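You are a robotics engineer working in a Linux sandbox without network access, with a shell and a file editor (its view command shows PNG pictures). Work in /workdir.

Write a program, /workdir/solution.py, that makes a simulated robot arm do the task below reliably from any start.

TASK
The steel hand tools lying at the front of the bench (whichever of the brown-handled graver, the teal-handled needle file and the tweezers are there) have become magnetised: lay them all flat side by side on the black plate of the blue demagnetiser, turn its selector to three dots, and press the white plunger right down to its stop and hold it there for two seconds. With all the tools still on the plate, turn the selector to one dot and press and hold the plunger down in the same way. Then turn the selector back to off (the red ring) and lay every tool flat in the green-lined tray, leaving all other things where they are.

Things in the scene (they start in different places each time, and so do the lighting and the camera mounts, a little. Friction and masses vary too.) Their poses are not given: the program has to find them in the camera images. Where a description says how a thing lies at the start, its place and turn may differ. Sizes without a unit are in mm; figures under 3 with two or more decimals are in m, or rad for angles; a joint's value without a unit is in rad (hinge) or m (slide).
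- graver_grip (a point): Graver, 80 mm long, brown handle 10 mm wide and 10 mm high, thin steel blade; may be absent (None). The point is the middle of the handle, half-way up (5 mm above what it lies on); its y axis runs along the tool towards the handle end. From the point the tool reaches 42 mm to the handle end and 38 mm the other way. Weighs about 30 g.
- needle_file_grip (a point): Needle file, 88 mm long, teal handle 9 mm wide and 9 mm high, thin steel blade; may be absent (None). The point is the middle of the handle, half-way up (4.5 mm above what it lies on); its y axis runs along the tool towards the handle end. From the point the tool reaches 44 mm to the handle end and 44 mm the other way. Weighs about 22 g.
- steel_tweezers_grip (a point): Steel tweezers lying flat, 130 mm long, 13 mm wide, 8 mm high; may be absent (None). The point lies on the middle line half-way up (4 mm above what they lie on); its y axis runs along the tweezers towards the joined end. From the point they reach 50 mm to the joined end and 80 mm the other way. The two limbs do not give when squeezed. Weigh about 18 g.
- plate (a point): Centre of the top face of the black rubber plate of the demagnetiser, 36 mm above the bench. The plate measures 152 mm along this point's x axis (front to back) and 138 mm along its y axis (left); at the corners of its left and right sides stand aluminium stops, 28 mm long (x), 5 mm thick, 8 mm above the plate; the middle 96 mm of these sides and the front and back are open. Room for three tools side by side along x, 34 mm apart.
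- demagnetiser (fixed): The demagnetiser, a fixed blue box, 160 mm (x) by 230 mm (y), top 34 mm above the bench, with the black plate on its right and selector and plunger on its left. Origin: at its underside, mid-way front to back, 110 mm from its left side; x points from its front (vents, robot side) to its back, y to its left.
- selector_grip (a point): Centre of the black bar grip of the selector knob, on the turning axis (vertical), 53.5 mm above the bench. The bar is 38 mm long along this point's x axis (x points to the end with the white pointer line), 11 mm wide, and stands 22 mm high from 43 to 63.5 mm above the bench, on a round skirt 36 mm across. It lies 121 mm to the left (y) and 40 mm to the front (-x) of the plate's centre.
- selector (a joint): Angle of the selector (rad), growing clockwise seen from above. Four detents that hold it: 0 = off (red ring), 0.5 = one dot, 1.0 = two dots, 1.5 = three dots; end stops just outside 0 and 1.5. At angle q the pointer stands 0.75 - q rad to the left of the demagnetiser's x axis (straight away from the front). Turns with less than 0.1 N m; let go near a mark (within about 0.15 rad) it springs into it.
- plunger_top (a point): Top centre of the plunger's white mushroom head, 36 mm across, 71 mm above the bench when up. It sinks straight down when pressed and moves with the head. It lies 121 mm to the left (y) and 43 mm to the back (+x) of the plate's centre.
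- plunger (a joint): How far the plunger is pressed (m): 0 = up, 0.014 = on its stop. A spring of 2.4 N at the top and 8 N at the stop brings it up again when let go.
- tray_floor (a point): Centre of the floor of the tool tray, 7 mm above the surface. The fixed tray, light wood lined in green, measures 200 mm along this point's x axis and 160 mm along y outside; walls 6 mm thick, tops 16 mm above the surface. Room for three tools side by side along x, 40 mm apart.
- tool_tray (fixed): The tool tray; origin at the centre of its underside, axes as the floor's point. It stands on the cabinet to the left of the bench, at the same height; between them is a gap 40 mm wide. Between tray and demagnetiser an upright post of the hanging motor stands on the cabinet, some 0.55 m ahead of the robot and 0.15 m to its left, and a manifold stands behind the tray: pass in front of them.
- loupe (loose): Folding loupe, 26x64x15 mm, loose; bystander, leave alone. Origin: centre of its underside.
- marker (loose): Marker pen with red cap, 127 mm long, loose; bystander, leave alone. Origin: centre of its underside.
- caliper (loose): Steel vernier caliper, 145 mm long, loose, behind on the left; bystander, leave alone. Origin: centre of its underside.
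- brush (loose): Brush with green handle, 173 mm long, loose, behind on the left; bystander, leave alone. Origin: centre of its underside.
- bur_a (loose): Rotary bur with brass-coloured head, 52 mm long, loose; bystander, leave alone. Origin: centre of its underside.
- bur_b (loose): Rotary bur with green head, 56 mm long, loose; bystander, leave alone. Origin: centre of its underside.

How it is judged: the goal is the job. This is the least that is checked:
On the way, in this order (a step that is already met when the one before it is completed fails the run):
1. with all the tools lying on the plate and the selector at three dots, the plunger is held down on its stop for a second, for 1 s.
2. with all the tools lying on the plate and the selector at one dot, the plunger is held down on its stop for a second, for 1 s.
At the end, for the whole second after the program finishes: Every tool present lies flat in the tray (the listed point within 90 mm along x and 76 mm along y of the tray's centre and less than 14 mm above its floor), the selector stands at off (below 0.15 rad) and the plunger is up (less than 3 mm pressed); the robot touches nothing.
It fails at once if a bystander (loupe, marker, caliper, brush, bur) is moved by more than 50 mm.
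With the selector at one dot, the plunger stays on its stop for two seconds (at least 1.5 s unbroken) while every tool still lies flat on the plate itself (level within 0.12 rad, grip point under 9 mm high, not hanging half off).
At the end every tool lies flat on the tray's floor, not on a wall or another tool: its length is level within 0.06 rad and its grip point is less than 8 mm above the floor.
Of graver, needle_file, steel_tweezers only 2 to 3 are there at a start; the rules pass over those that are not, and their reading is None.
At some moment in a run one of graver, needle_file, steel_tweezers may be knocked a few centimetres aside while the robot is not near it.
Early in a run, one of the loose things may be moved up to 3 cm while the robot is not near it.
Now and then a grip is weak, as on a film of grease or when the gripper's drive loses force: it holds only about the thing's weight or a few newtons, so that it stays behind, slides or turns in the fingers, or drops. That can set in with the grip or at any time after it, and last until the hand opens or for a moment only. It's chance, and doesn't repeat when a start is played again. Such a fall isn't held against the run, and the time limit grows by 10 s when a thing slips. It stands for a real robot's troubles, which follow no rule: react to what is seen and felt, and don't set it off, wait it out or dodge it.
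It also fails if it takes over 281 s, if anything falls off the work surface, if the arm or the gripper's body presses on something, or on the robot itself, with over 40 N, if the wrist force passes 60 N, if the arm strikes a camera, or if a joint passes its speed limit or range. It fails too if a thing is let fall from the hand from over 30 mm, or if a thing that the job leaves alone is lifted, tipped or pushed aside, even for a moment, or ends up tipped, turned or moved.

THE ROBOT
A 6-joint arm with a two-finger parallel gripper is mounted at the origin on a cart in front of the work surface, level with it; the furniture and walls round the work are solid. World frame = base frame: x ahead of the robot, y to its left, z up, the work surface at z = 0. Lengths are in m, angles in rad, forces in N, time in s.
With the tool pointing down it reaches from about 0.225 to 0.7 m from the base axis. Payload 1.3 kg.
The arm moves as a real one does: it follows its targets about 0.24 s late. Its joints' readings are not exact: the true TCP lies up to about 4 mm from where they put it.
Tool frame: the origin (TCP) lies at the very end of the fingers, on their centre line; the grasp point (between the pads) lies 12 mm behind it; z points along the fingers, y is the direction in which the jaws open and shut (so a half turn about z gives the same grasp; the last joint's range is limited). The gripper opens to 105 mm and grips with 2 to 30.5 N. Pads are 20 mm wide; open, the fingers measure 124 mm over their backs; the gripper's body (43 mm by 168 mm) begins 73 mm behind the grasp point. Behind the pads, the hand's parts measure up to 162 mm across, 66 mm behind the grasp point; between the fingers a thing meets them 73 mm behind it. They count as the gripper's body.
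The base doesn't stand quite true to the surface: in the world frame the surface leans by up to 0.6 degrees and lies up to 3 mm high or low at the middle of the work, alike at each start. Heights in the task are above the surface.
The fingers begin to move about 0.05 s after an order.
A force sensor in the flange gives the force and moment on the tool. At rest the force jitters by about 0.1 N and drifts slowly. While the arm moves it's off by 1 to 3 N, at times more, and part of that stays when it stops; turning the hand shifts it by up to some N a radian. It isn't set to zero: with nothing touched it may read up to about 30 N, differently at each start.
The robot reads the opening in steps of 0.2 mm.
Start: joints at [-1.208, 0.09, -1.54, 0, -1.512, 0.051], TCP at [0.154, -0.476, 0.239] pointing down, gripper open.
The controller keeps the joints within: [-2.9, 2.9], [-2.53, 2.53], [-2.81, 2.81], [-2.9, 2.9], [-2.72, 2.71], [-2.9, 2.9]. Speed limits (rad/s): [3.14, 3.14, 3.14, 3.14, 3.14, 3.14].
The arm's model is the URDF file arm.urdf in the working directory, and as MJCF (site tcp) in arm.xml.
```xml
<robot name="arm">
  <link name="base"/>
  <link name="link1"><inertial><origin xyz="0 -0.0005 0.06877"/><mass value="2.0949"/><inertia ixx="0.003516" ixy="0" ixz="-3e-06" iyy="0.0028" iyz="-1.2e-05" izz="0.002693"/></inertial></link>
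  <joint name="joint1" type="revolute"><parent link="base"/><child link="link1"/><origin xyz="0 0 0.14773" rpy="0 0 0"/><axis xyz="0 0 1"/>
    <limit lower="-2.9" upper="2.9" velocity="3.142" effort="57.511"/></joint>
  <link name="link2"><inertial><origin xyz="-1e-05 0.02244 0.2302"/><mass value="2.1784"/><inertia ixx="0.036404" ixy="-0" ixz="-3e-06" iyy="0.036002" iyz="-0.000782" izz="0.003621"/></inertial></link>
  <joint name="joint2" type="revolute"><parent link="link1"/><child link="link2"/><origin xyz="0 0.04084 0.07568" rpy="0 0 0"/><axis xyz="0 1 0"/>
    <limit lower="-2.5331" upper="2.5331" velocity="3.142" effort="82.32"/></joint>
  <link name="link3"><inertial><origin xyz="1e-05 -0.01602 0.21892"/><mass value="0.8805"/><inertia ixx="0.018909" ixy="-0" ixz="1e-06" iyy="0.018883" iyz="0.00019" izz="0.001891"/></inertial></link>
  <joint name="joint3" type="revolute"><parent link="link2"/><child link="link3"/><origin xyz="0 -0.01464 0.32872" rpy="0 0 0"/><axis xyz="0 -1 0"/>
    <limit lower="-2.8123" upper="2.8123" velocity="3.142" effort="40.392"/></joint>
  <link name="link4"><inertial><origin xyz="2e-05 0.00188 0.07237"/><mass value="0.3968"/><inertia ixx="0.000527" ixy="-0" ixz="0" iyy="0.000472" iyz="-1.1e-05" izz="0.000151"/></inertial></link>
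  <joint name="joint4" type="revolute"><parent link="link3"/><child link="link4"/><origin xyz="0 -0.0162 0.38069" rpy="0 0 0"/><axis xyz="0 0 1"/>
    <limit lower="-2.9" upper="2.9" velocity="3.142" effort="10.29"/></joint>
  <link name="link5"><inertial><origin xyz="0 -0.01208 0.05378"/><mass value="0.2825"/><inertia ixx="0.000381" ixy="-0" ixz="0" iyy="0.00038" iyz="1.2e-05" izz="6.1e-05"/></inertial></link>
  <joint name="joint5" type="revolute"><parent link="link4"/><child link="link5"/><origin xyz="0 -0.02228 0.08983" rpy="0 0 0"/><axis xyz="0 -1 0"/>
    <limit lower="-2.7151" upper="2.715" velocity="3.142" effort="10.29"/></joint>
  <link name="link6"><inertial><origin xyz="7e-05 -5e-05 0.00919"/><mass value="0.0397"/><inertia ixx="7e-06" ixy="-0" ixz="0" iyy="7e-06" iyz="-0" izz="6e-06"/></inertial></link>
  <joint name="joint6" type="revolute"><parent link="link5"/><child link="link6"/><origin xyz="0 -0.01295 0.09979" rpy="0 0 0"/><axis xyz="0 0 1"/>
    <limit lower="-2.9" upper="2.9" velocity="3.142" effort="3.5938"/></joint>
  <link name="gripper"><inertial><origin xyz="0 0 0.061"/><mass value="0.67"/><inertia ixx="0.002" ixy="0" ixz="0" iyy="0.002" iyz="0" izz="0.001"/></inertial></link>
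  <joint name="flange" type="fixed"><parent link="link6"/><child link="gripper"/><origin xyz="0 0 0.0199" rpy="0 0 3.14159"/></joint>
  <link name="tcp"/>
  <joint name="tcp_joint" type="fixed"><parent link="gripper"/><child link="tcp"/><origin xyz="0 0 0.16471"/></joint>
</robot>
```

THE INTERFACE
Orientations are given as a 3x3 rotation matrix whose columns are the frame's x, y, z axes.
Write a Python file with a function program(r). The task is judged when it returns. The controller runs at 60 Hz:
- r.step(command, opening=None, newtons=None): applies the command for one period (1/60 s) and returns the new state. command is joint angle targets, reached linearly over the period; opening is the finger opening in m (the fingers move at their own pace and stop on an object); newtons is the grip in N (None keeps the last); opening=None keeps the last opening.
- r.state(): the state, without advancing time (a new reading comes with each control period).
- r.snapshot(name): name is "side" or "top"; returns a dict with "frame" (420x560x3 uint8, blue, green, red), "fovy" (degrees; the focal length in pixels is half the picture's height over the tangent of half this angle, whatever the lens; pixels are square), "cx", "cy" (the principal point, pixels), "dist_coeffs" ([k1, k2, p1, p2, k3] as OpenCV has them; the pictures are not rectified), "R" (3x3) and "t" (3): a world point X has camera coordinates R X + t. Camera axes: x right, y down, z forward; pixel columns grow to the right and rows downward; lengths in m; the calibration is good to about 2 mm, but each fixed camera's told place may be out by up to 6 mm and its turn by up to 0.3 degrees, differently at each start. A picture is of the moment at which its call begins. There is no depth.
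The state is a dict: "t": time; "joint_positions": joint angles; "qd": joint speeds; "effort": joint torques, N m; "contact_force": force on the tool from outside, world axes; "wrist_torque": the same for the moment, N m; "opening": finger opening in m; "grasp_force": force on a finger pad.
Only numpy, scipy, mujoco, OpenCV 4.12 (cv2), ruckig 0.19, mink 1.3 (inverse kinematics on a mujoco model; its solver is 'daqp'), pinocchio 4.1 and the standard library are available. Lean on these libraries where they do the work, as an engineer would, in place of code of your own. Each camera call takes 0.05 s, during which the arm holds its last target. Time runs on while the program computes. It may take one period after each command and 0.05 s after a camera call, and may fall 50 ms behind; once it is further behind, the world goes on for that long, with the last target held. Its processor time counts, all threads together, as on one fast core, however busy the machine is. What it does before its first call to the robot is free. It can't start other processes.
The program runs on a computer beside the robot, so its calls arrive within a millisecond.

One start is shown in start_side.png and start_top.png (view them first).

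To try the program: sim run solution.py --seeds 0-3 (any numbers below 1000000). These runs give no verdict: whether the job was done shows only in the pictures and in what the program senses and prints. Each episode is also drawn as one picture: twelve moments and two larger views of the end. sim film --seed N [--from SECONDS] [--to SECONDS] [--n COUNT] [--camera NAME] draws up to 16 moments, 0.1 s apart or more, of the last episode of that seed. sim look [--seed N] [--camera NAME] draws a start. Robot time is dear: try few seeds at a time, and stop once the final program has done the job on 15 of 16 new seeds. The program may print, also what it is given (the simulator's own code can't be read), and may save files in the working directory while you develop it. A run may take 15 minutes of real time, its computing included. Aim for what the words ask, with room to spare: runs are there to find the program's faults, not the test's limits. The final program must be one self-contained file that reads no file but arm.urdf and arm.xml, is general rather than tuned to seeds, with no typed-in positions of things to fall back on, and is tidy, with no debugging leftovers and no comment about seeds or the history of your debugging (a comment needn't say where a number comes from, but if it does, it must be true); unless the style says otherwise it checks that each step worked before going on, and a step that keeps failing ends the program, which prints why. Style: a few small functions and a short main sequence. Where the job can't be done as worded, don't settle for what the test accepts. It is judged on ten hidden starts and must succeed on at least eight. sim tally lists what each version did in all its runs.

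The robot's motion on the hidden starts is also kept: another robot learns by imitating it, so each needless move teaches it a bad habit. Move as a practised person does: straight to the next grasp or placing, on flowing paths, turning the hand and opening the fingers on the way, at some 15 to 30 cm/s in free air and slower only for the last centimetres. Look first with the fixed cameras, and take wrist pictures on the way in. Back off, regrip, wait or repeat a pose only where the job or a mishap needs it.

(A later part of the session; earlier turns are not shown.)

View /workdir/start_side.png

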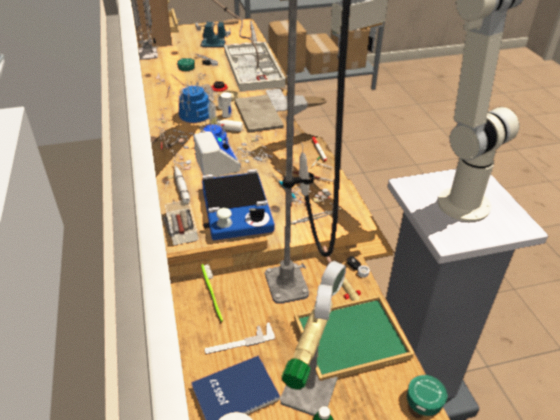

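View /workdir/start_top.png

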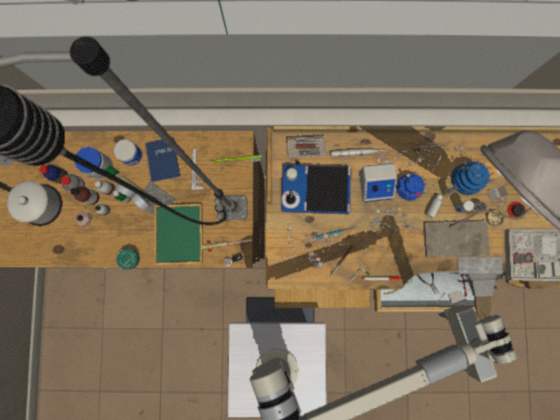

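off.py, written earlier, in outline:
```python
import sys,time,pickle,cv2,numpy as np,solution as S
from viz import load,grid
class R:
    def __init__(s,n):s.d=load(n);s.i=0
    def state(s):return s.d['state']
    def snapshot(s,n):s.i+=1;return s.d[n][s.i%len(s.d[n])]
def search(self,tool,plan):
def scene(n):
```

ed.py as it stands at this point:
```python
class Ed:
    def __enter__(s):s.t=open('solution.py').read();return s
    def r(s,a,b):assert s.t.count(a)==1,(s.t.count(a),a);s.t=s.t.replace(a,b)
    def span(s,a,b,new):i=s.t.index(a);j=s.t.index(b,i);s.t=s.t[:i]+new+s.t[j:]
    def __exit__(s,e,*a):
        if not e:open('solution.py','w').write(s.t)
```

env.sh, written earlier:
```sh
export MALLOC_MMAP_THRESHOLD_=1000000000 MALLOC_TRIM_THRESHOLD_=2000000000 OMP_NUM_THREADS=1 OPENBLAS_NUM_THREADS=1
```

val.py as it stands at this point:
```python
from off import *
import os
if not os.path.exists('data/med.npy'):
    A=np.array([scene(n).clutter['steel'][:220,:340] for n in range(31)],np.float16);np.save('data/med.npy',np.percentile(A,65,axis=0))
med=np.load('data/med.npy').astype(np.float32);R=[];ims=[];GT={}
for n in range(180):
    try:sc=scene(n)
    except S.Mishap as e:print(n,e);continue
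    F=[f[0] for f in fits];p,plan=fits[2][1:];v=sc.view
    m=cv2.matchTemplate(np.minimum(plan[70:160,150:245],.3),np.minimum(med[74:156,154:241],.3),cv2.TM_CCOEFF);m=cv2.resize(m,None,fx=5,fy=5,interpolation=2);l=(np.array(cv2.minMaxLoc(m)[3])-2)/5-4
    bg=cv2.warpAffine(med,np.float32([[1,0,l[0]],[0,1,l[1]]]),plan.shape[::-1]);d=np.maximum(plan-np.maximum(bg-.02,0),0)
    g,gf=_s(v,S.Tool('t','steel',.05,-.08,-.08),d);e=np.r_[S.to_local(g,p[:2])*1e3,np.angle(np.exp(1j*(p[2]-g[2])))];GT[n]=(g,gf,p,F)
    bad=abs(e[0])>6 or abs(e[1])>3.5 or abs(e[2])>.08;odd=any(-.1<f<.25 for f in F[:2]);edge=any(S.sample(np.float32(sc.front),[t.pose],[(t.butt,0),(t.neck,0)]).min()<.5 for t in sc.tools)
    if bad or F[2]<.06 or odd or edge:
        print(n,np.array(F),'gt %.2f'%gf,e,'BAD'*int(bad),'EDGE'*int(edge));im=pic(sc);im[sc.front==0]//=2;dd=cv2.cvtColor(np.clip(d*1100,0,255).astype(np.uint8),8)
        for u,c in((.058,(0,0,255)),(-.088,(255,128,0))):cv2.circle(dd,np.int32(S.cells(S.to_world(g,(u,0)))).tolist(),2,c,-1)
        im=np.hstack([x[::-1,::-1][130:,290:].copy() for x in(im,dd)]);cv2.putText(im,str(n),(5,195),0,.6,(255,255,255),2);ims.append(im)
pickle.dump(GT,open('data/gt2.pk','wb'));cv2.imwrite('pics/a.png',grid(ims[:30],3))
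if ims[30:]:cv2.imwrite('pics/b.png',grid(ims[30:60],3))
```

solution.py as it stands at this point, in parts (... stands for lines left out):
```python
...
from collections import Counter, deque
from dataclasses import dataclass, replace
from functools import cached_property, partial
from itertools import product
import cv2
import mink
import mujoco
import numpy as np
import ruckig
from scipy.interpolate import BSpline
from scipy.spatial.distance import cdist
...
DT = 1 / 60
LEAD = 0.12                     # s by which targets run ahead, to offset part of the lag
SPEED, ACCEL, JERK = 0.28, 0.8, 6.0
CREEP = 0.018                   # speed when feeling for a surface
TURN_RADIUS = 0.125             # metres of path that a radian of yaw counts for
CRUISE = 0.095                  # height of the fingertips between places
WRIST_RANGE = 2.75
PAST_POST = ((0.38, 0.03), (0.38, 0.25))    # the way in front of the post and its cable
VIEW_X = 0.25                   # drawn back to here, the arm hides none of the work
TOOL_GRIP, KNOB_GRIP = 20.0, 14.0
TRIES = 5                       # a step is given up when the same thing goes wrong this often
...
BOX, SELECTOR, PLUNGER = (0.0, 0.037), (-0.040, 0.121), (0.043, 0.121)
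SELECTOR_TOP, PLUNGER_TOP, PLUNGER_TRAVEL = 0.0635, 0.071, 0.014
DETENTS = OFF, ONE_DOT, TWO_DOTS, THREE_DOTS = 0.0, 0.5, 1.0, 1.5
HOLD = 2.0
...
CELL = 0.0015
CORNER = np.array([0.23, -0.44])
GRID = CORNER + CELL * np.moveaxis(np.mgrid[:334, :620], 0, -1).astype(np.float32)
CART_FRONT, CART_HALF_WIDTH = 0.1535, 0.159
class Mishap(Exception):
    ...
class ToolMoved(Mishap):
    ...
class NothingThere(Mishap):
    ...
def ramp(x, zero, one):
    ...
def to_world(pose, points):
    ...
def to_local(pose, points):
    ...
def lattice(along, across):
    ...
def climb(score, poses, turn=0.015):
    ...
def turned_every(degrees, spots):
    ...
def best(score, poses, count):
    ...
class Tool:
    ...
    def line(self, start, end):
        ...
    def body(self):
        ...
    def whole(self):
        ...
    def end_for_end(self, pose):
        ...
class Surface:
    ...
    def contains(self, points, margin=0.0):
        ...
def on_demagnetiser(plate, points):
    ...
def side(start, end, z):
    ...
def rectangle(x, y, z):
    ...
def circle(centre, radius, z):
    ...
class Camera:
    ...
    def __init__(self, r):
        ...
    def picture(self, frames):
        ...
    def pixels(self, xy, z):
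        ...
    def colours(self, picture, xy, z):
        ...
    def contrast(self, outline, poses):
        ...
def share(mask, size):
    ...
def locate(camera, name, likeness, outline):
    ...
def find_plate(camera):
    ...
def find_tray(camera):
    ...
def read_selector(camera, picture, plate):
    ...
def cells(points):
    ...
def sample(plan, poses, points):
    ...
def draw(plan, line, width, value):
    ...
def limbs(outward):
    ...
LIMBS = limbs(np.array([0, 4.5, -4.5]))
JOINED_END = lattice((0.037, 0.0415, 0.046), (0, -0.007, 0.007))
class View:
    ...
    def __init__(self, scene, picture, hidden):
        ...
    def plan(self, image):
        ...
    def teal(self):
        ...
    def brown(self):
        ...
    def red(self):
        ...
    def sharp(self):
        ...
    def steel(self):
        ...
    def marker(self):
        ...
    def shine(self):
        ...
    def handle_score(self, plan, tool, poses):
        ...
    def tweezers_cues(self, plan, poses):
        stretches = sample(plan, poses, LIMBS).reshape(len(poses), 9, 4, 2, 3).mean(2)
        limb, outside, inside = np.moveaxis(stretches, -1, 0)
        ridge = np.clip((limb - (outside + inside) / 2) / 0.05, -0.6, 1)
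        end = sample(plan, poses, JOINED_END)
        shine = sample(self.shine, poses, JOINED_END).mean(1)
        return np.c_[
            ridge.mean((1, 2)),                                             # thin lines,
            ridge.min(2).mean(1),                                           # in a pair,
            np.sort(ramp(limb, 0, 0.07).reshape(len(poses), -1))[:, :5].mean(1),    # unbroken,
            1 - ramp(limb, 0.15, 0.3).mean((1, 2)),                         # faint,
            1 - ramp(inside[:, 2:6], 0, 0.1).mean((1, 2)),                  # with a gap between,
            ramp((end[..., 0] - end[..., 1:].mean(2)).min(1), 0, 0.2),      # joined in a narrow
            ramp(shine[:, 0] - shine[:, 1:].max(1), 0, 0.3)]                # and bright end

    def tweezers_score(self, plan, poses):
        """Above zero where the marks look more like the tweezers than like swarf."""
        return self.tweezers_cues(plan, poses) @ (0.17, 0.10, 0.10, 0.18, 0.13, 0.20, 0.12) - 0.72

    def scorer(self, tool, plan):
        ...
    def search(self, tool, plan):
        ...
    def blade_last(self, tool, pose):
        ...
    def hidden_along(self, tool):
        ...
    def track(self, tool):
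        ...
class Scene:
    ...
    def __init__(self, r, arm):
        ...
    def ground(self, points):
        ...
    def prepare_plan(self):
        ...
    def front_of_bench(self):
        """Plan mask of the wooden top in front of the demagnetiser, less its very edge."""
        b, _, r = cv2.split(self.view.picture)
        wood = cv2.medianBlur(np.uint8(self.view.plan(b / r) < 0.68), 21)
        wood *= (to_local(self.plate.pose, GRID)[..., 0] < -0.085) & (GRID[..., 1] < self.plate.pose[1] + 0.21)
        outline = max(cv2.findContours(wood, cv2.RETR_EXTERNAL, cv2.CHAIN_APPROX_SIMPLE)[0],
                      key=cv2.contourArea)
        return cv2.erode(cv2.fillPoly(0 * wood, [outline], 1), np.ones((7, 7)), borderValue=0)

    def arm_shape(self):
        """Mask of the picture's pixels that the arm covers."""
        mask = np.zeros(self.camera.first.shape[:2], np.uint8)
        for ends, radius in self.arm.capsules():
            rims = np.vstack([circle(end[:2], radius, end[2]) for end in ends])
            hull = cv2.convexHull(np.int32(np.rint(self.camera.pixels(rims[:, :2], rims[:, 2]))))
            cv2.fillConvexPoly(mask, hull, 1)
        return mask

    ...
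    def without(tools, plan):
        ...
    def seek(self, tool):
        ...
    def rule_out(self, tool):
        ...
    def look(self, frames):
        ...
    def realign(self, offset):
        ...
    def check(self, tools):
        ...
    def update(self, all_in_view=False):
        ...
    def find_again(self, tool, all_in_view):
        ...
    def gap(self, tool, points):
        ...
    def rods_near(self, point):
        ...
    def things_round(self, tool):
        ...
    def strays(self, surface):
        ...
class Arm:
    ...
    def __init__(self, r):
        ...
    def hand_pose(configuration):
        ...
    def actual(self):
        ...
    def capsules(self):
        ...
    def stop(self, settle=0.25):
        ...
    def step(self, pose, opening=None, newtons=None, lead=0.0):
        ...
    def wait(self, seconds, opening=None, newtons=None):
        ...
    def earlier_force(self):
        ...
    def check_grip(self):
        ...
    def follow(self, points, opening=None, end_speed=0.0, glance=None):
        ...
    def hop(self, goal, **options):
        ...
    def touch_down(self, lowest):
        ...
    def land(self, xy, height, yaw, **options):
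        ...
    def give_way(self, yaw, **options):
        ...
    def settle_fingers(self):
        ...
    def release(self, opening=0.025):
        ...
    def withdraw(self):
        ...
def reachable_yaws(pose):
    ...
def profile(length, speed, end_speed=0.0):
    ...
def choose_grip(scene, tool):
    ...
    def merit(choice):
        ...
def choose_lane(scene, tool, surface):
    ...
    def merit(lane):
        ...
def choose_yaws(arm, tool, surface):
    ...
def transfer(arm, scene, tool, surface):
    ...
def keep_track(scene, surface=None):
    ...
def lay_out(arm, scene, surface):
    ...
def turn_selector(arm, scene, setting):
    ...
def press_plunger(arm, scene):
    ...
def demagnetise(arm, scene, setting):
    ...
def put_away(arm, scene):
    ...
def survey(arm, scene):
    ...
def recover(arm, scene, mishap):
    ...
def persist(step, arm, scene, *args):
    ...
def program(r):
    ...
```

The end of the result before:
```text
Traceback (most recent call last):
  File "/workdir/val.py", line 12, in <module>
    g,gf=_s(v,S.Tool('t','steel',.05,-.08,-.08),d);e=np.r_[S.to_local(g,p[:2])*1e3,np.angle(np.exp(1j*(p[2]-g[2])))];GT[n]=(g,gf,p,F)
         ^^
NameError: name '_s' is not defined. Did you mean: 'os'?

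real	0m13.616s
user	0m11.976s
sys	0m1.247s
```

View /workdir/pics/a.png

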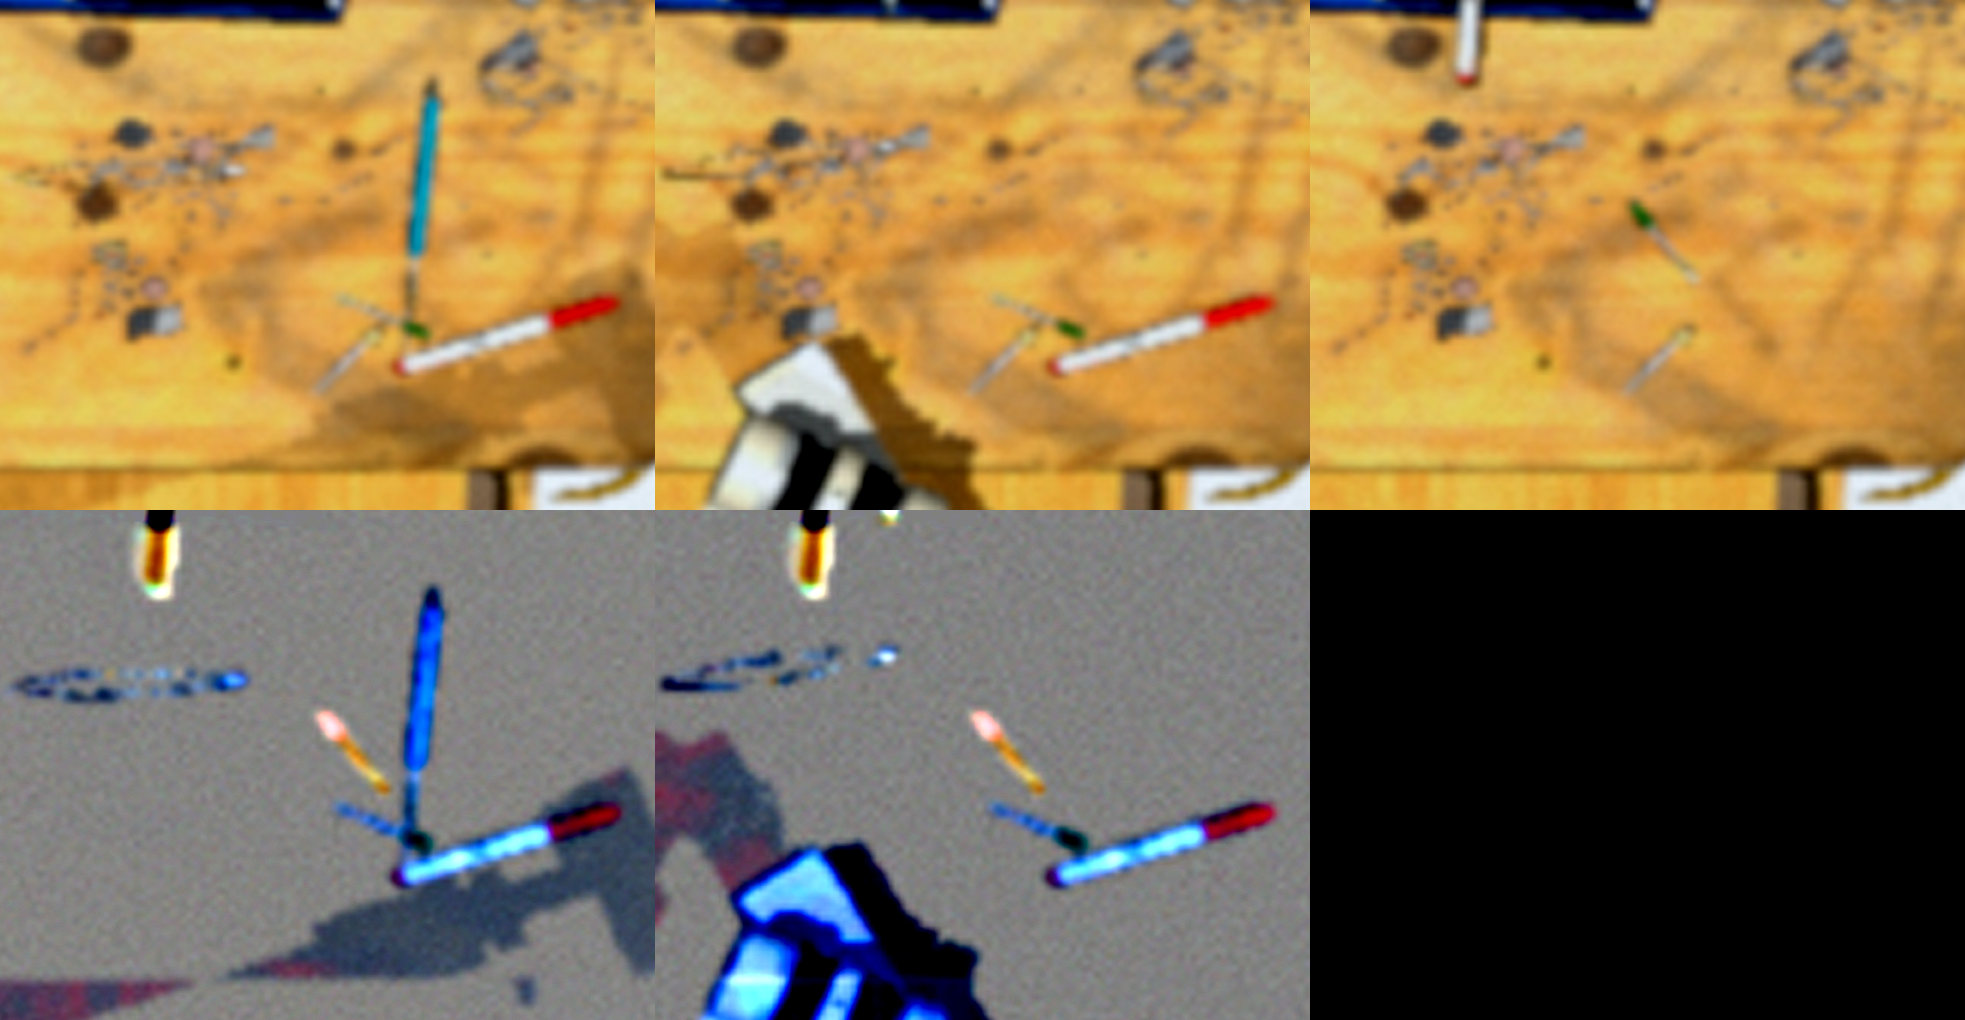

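```bash
cd /workdir; . ./env.sh; sed -i 's/^import os$/import os\nfrom off import _s/' val.py; time python3 val.py
```

View /workdir/pics/a.png

```text
3 [ 0.629 -1.     0.042] gt 0.08 [ 0.281  0.227 -0.014]  
9 [ 0.477  0.737 -0.057] gt -0.05 [-0.469  0.155 -0.005]  
11 [ 0.703  0.739 -0.055] gt -0.04 [-0.353 -0.009  0.   ]  
14 [ 0.603  0.7   -0.03 ] gt -0.06 [-72.899  50.275  -0.592] BAD 
19 [ 0.569  0.688 -0.049] gt -0.06 [ 23.662 -14.185   2.358] BAD 
21 [0.547 0.729 0.099] gt 0.05 [-7.648  0.493 -0.025] BAD 
24 [ 0.543  0.729 -0.001] gt 0.02 [ 2.567  0.04  -0.001]  
32 [-0.161  0.733  0.019] gt 0.05 [0.191 0.07  0.005]  
41 [ 0.55   0.713 -0.081] gt -0.06 [-7.676 46.965 -0.527] BAD 
54 [ 0.503 -1.     0.168] gt 0.16 [-6.723 -0.233 -0.007] BAD 
64 [0.596 0.737 0.03 ] gt 0.01 [-0.243  0.127 -0.006]  
71 [0.25  0.331 0.15 ] gt 0.15 [0.25  0.003 0.   ]  
79 [ 0.553  0.731 -0.049] gt -0.06 [1.464 0.31  0.006]  
81 [ 0.586  0.644 -0.04 ] gt -0.04 [ 7.087 -0.513  0.036] BAD 
86 [0.581 0.735 0.057] gt -0.02 [ 0.549 -0.138  0.005]  
94 [0.688 0.266 0.209] gt 0.21 [0. 0. 0.]  EDGE
103 [-0.187  0.721 -0.05 ] gt 0.05 [12.248 13.098  0.062] BAD 
108 [ 0.466  0.515 -0.066] gt -0.08 [-1.858  6.341 -0.175] BAD EDGE
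114 [ 0.385  0.731 -0.079] gt -0.06 [-115.452   53.365    0.844] BAD 
115 [ 0.521  0.731 -0.057] gt -0.07 [-141.88    92.984   -0.084] BAD 
122 [ 0.404 -1.     0.148] gt 0.13 [6.828 0.072 0.015] BAD 
136 [ 0.406  0.677 -0.002] gt 0.08 [-4.118 -0.406 -0.004]  
138 [ 0.569  0.708 -0.048] gt -0.05 [ 0.151  0.21  -0.01 ]  
139 [0.531 0.679 0.01 ] gt 0.10 [ 0.     0.25  -0.004]  
146 [ 0.201  0.742 -0.069] gt -0.06 [81.777 -2.544  3.109] BAD 
154 [-0.182  0.685 -0.011] gt -0.02 [-32.575  -1.189  -3.13 ] BAD 
155 [ 0.617  0.74  -0.052] gt -0.05 [ 0.336  0.263 -0.002]  
157 [0.602 0.739 0.055] gt 0.10 [-2.535 -0.764  0.012]  
160 [ 0.551  0.73  -0.061] gt -0.06 [ 1.02  -0.048  0.001]  
162 [ 0.486  0.739 -0.066] gt -0.06 [0. 0. 0.]  
167 [ 0.579  0.724 -0.069] gt -0.07 [29.12  -6.066  0.198] BAD 
168 [ 0.667  0.699 -0.056] gt -0.06 [ 1.271  0.372 -0.016]  
172 [0.225 0.706 0.146] gt 0.16 [ 0.937  0.102 -0.005]  EDGE
174 [ 0.534  0.748 -0.061] gt -0.05 [ 0.745 -0.088 -0.011]  
176 [ 0.582  0.702 -0.038] gt -0.07 [-70.667 137.257   0.542] BAD 
177 [0.625 0.631 0.035] gt 0.00 [-0.485  0.147  0.001]  
179 [ 0.631  0.714 -0.058] gt -0.06 [44.383  0.615 -1.878] BAD 

real	1m19.846s
user	1m15.940s
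sys	0m3.610s
```

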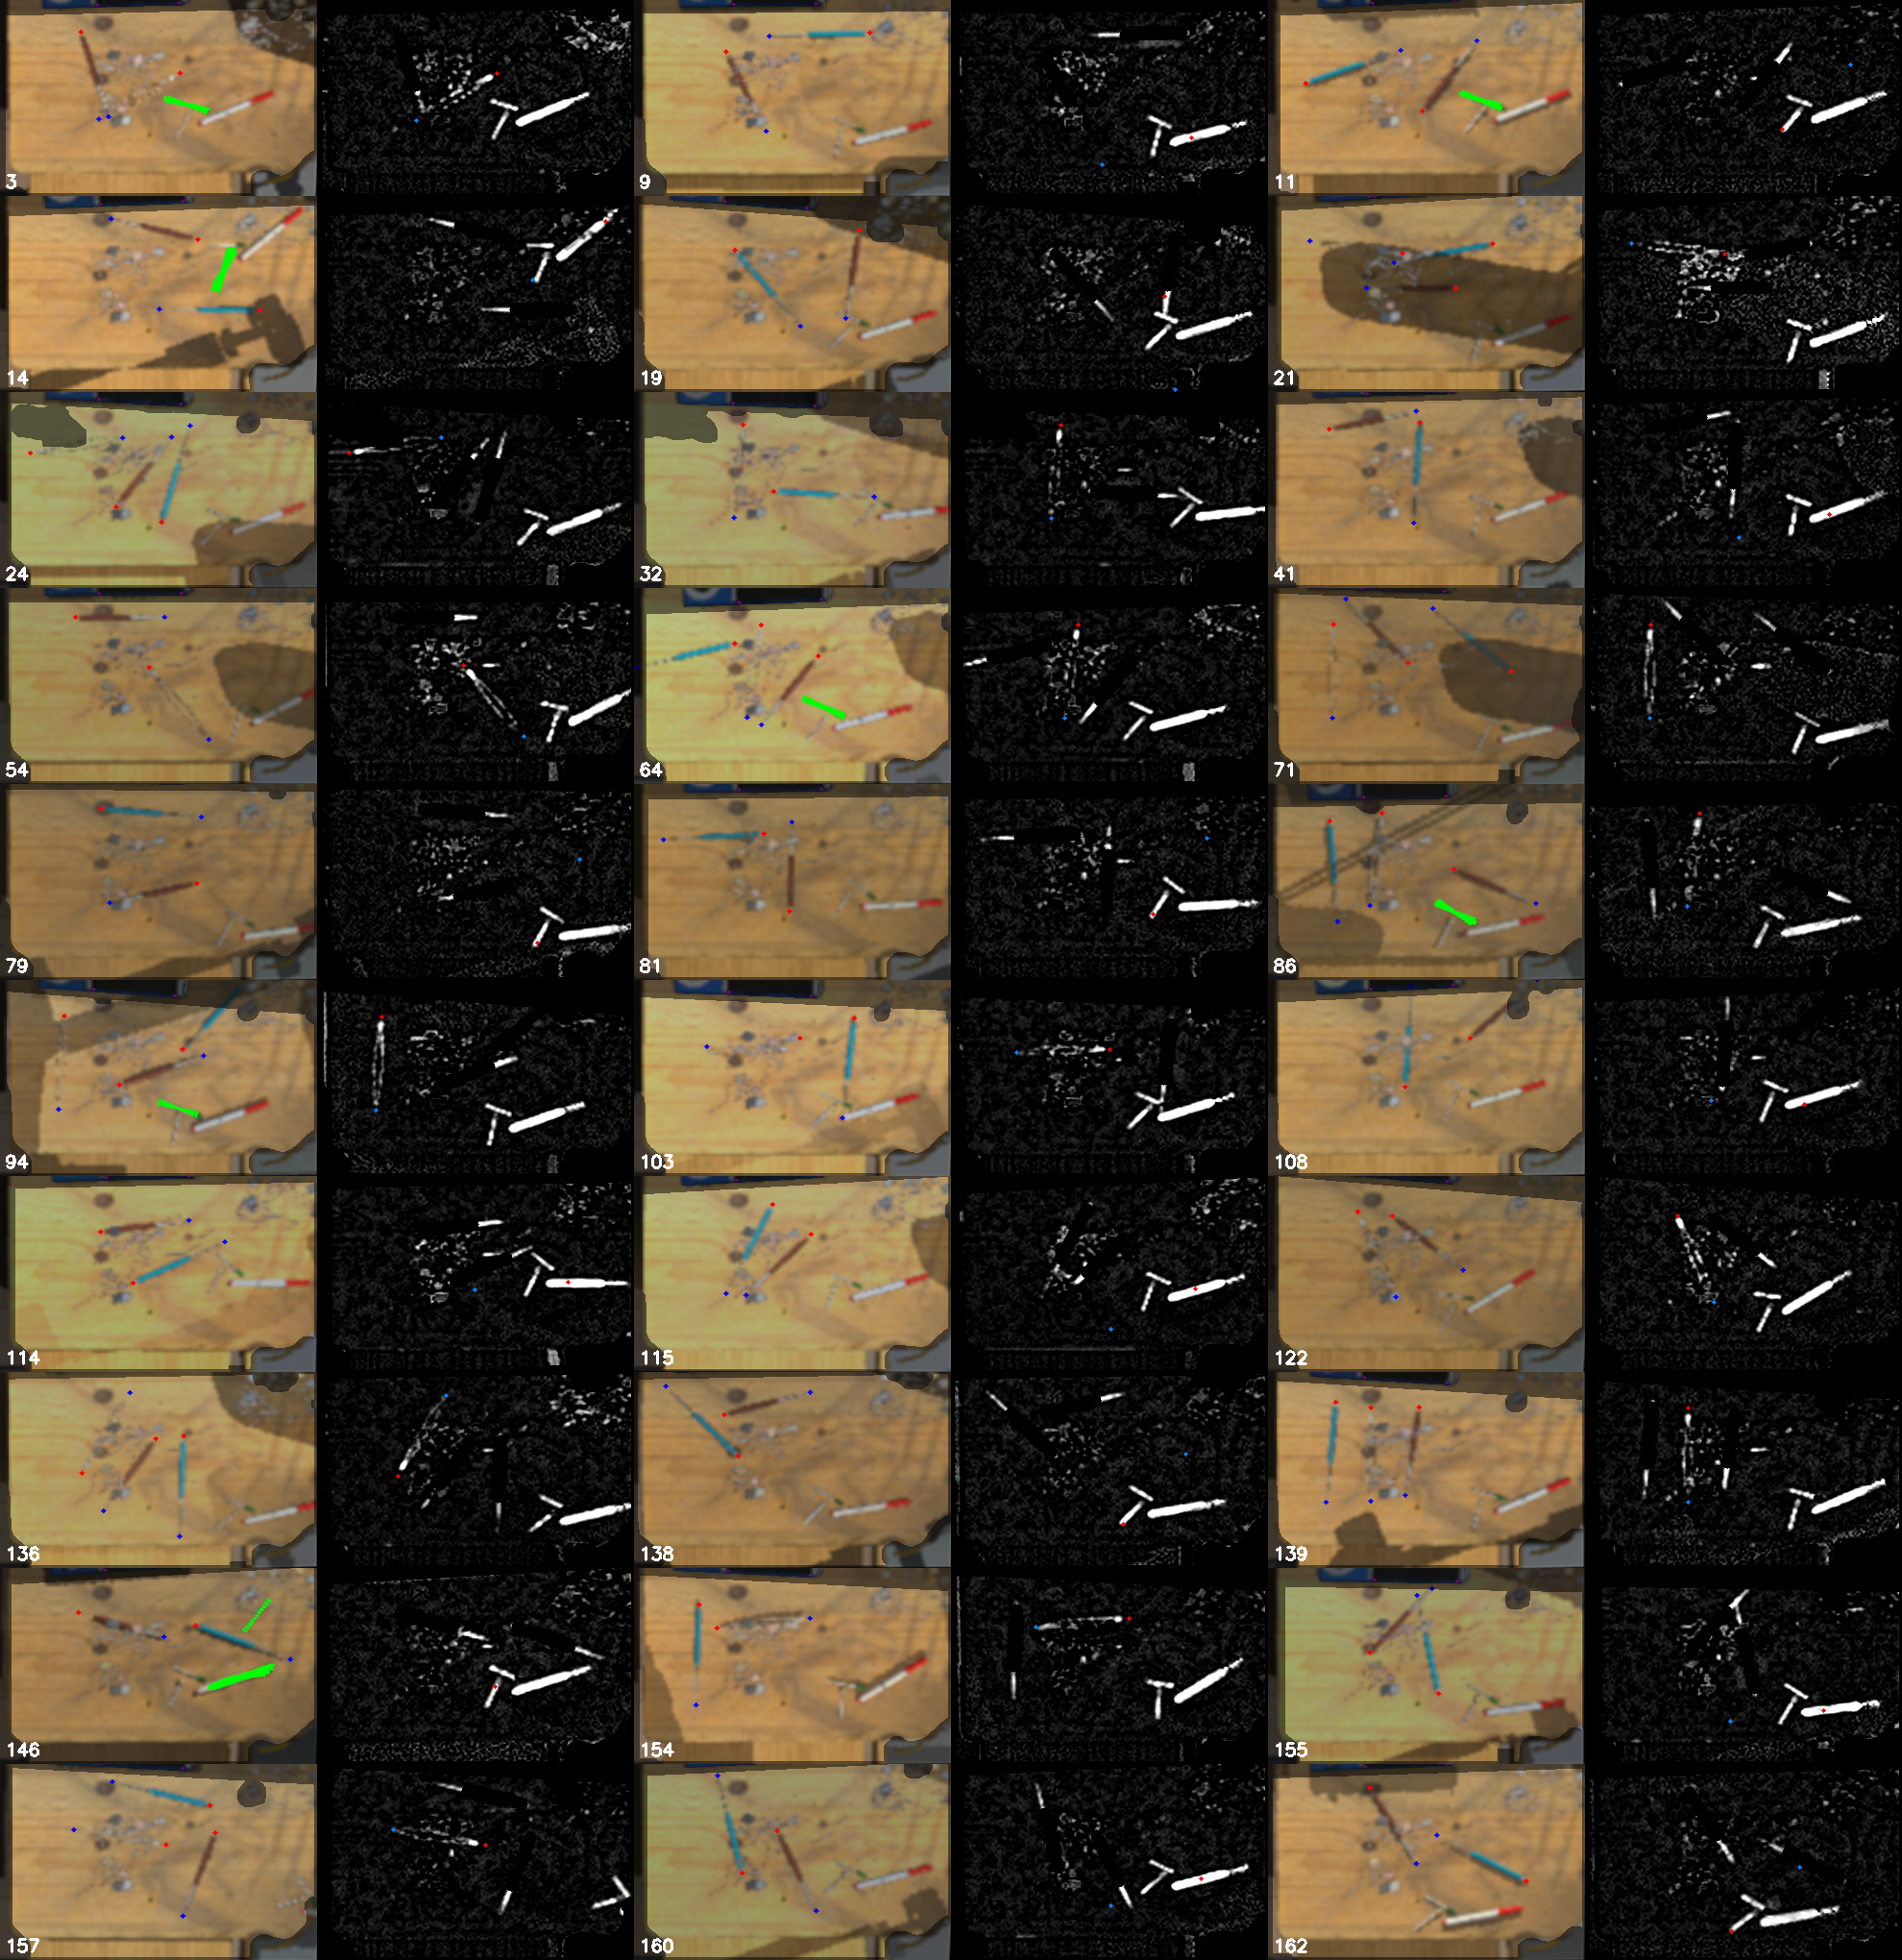

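```bash
cd /workdir; . ./env.sh; cat > e5.py <<'E'
from ed import Ed
with Ed() as e:
    e.span('''        """Plan mask of the wooden top''',"    def arm_shape",'''        """Plan mask of the bench in front of the demagnetiser and beside its right corner."""
        x, y = np.moveaxis(to_local(self.plate.pose, GRID), -1, 0)
        bench = (GRID[..., 0] > VIEW_X + 0.01) & (GRID[..., 1] < self.plate.pose[1] + 0.19)
        return np.uint8(bench & (x < np.where(y < -0.09, -0.05, -0.085)))

''')
    e.r('''            ridge.mean((1, 2)),                                             # thin lines,
''','''            ramp(ramp(limb, 0.02, 0.06).mean((1, 2)), 0.1, 0.7),            # grey,
            ridge.mean((1, 2)),                                             # thin lines,
''')
    e.r("(0.17, 0.10, 0.10, 0.18, 0.13, 0.20, 0.12) - 0.72","(0.1, 0.17, 0.10, 0.10, 0.18, 0.13, 0.20, 0.12) - 0.82")
E
python3 e5.py; cat > fit2.py <<'E'
from off import *
from scipy.optimize import minimize
GT=pickle.load(open('data/gt2.pk','rb'));D=[]
for n in range(180):
    sc=scene(n);p,plan=fits[2][1:];v=sc.view;g,gf,p0,F=GT[n];present=F[2]>-.02 or n==103
    if n not in(103,154):g=p0
    fn=lambda P:v.tweezers_score(plan,P)
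    P=S.turned_every(2.5,S.GRID[::2,::2][plan[::2,::2]>.17]);P[:,:2]=S.to_world(P,(-.0415,0))
    P=S.best(lambda p:S.ramp(S.sample(plan,p,S.LIMBS[1::3,:,0]),0,.06).mean((1,2)),P,8000);P=P[S.sample(v.marker,P,S.LIMBS[::3,0,0]).mean(1)<.2];P=S.best(fn,P,1500)
    P=np.vstack([g,P[np.sort(np.unique(np.round(P/(.01,.01,.12)),axis=0,return_index=True)[1])[:30]]]);P=np.array([S.climb(fn,q)[0] for q in P])
    e=abs(S.to_local(g,P[:,:2]));c=np.cos(P[:,2]-g[2]);D.append((v.tweezers_cues(plan,P),(e[:,0]<.009)&(e[:,1]<.004)&(c>.996)&present,(e[:,0]<.07)&(e[:,1]<.016)&(abs(c)>.96)&present))
pickle.dump(D,open('data/cand2.pk','wb'))
E
cat > fit3.py <<'E'
import pickle,numpy as np
from scipy.optimize import minimize
np.set_printoptions(suppress=True,precision=3,linewidth=200)
D=pickle.load(open('data/cand2.pk','rb'))
def lse(z):m=z.max();return m+np.log(np.exp(z-m).sum())
def loss(w):
    L=.004*w[:-1]@w[:-1]
    for F,ok,near in D:
        z=F@w[:-1]+w[-1];L+=lse(np.r_[0,z[~near]])
        if ok.any():b=z[ok].max();L+=lse(np.r_[0,b,z[~ok]])-b
    return L
w0=np.array([.1,.17,.1,.1,.18,.13,.2,.12,-.82]);w=minimize(loss,w0*60).x
for w in(w0,w/w[:-1].sum()):
    R=np.array([[n,*( (F@w[:-1]+w[-1])[k].max(initial=-9) for k in(ok,near&~ok,~near))] for n,(F,ok,near) in enumerate(D)]);p=R[:,1]>-9
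    print(w);Q=R[p];print(Q[np.argsort(Q[:,1])][:12].T);print('wrong',Q[Q[:,1]<Q[:,2:].max(1)]);print('absent',np.sort(R[~p,3]),'false',np.sort(R[:,3])[-12:])
E
python3 fit2.py; python3 fit3.py
```

```text
[ 0.1   0.17  0.1   0.1   0.18  0.13  0.2   0.12 -0.82]
[[103.    154.    136.    139.     32.     64.    177.      3.    157.     86.     47.     37.   ]
 [ -0.097  -0.032  -0.001   0.01    0.019   0.03    0.035   0.042   0.055   0.057   0.07    0.074]
 [ -0.05   -0.011  -0.082  -0.103  -0.013  -0.095  -0.135  -0.052  -0.117  -0.111  -0.124  -0.098]
 [ -0.099  -0.108  -0.046  -0.097  -0.094  -0.122  -0.065  -0.027  -0.071  -0.074  -0.044  -0.113]]
wrong [[103.     -0.097  -0.05   -0.099]
 [154.     -0.032  -0.011  -0.108]]
absent [-0.116 -0.112 -0.11  -0.108 -0.103 -0.093 -0.088 -0.079 -0.077 -0.074 -0.071 -0.068 -0.061 -0.059 -0.057 -0.056 -0.055 -0.052 -0.043 -0.015] false [-0.015 -0.012 -0.01  -0.007 -0.006 -0.006 -0.001  0.     0.008  0.016  0.028  0.044]
[ 0.098  0.222  0.052  0.079  0.303  0.039  0.106  0.101 -0.804]
[[103.    136.    154.     64.    139.      3.     32.    157.     37.     86.    177.     47.   ]
 [ -0.081  -0.038  -0.022  -0.008   0.002   0.009   0.01    0.017   0.022   0.027   0.033   0.034]
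 [ -0.095  -0.105  -0.033  -0.158  -0.143  -0.097  -0.07   -0.12   -0.101  -0.119  -0.154  -0.158]
 [ -0.122  -0.064  -0.134  -0.142  -0.137  -0.058  -0.135  -0.095  -0.136  -0.083  -0.098  -0.079]]
wrong [[21.     0.046  0.048 -0.079]]
absent [-0.14  -0.132 -0.129 -0.122 -0.12  -0.117 -0.115 -0.114 -0.108 -0.101 -0.101 -0.093 -0.092 -0.085 -0.083 -0.082 -0.082 -0.073 -0.039 -0.036] false [-0.036 -0.036 -0.036 -0.034 -0.033 -0.029 -0.028 -0.024 -0.015 -0.01  -0.006  0.003]
```

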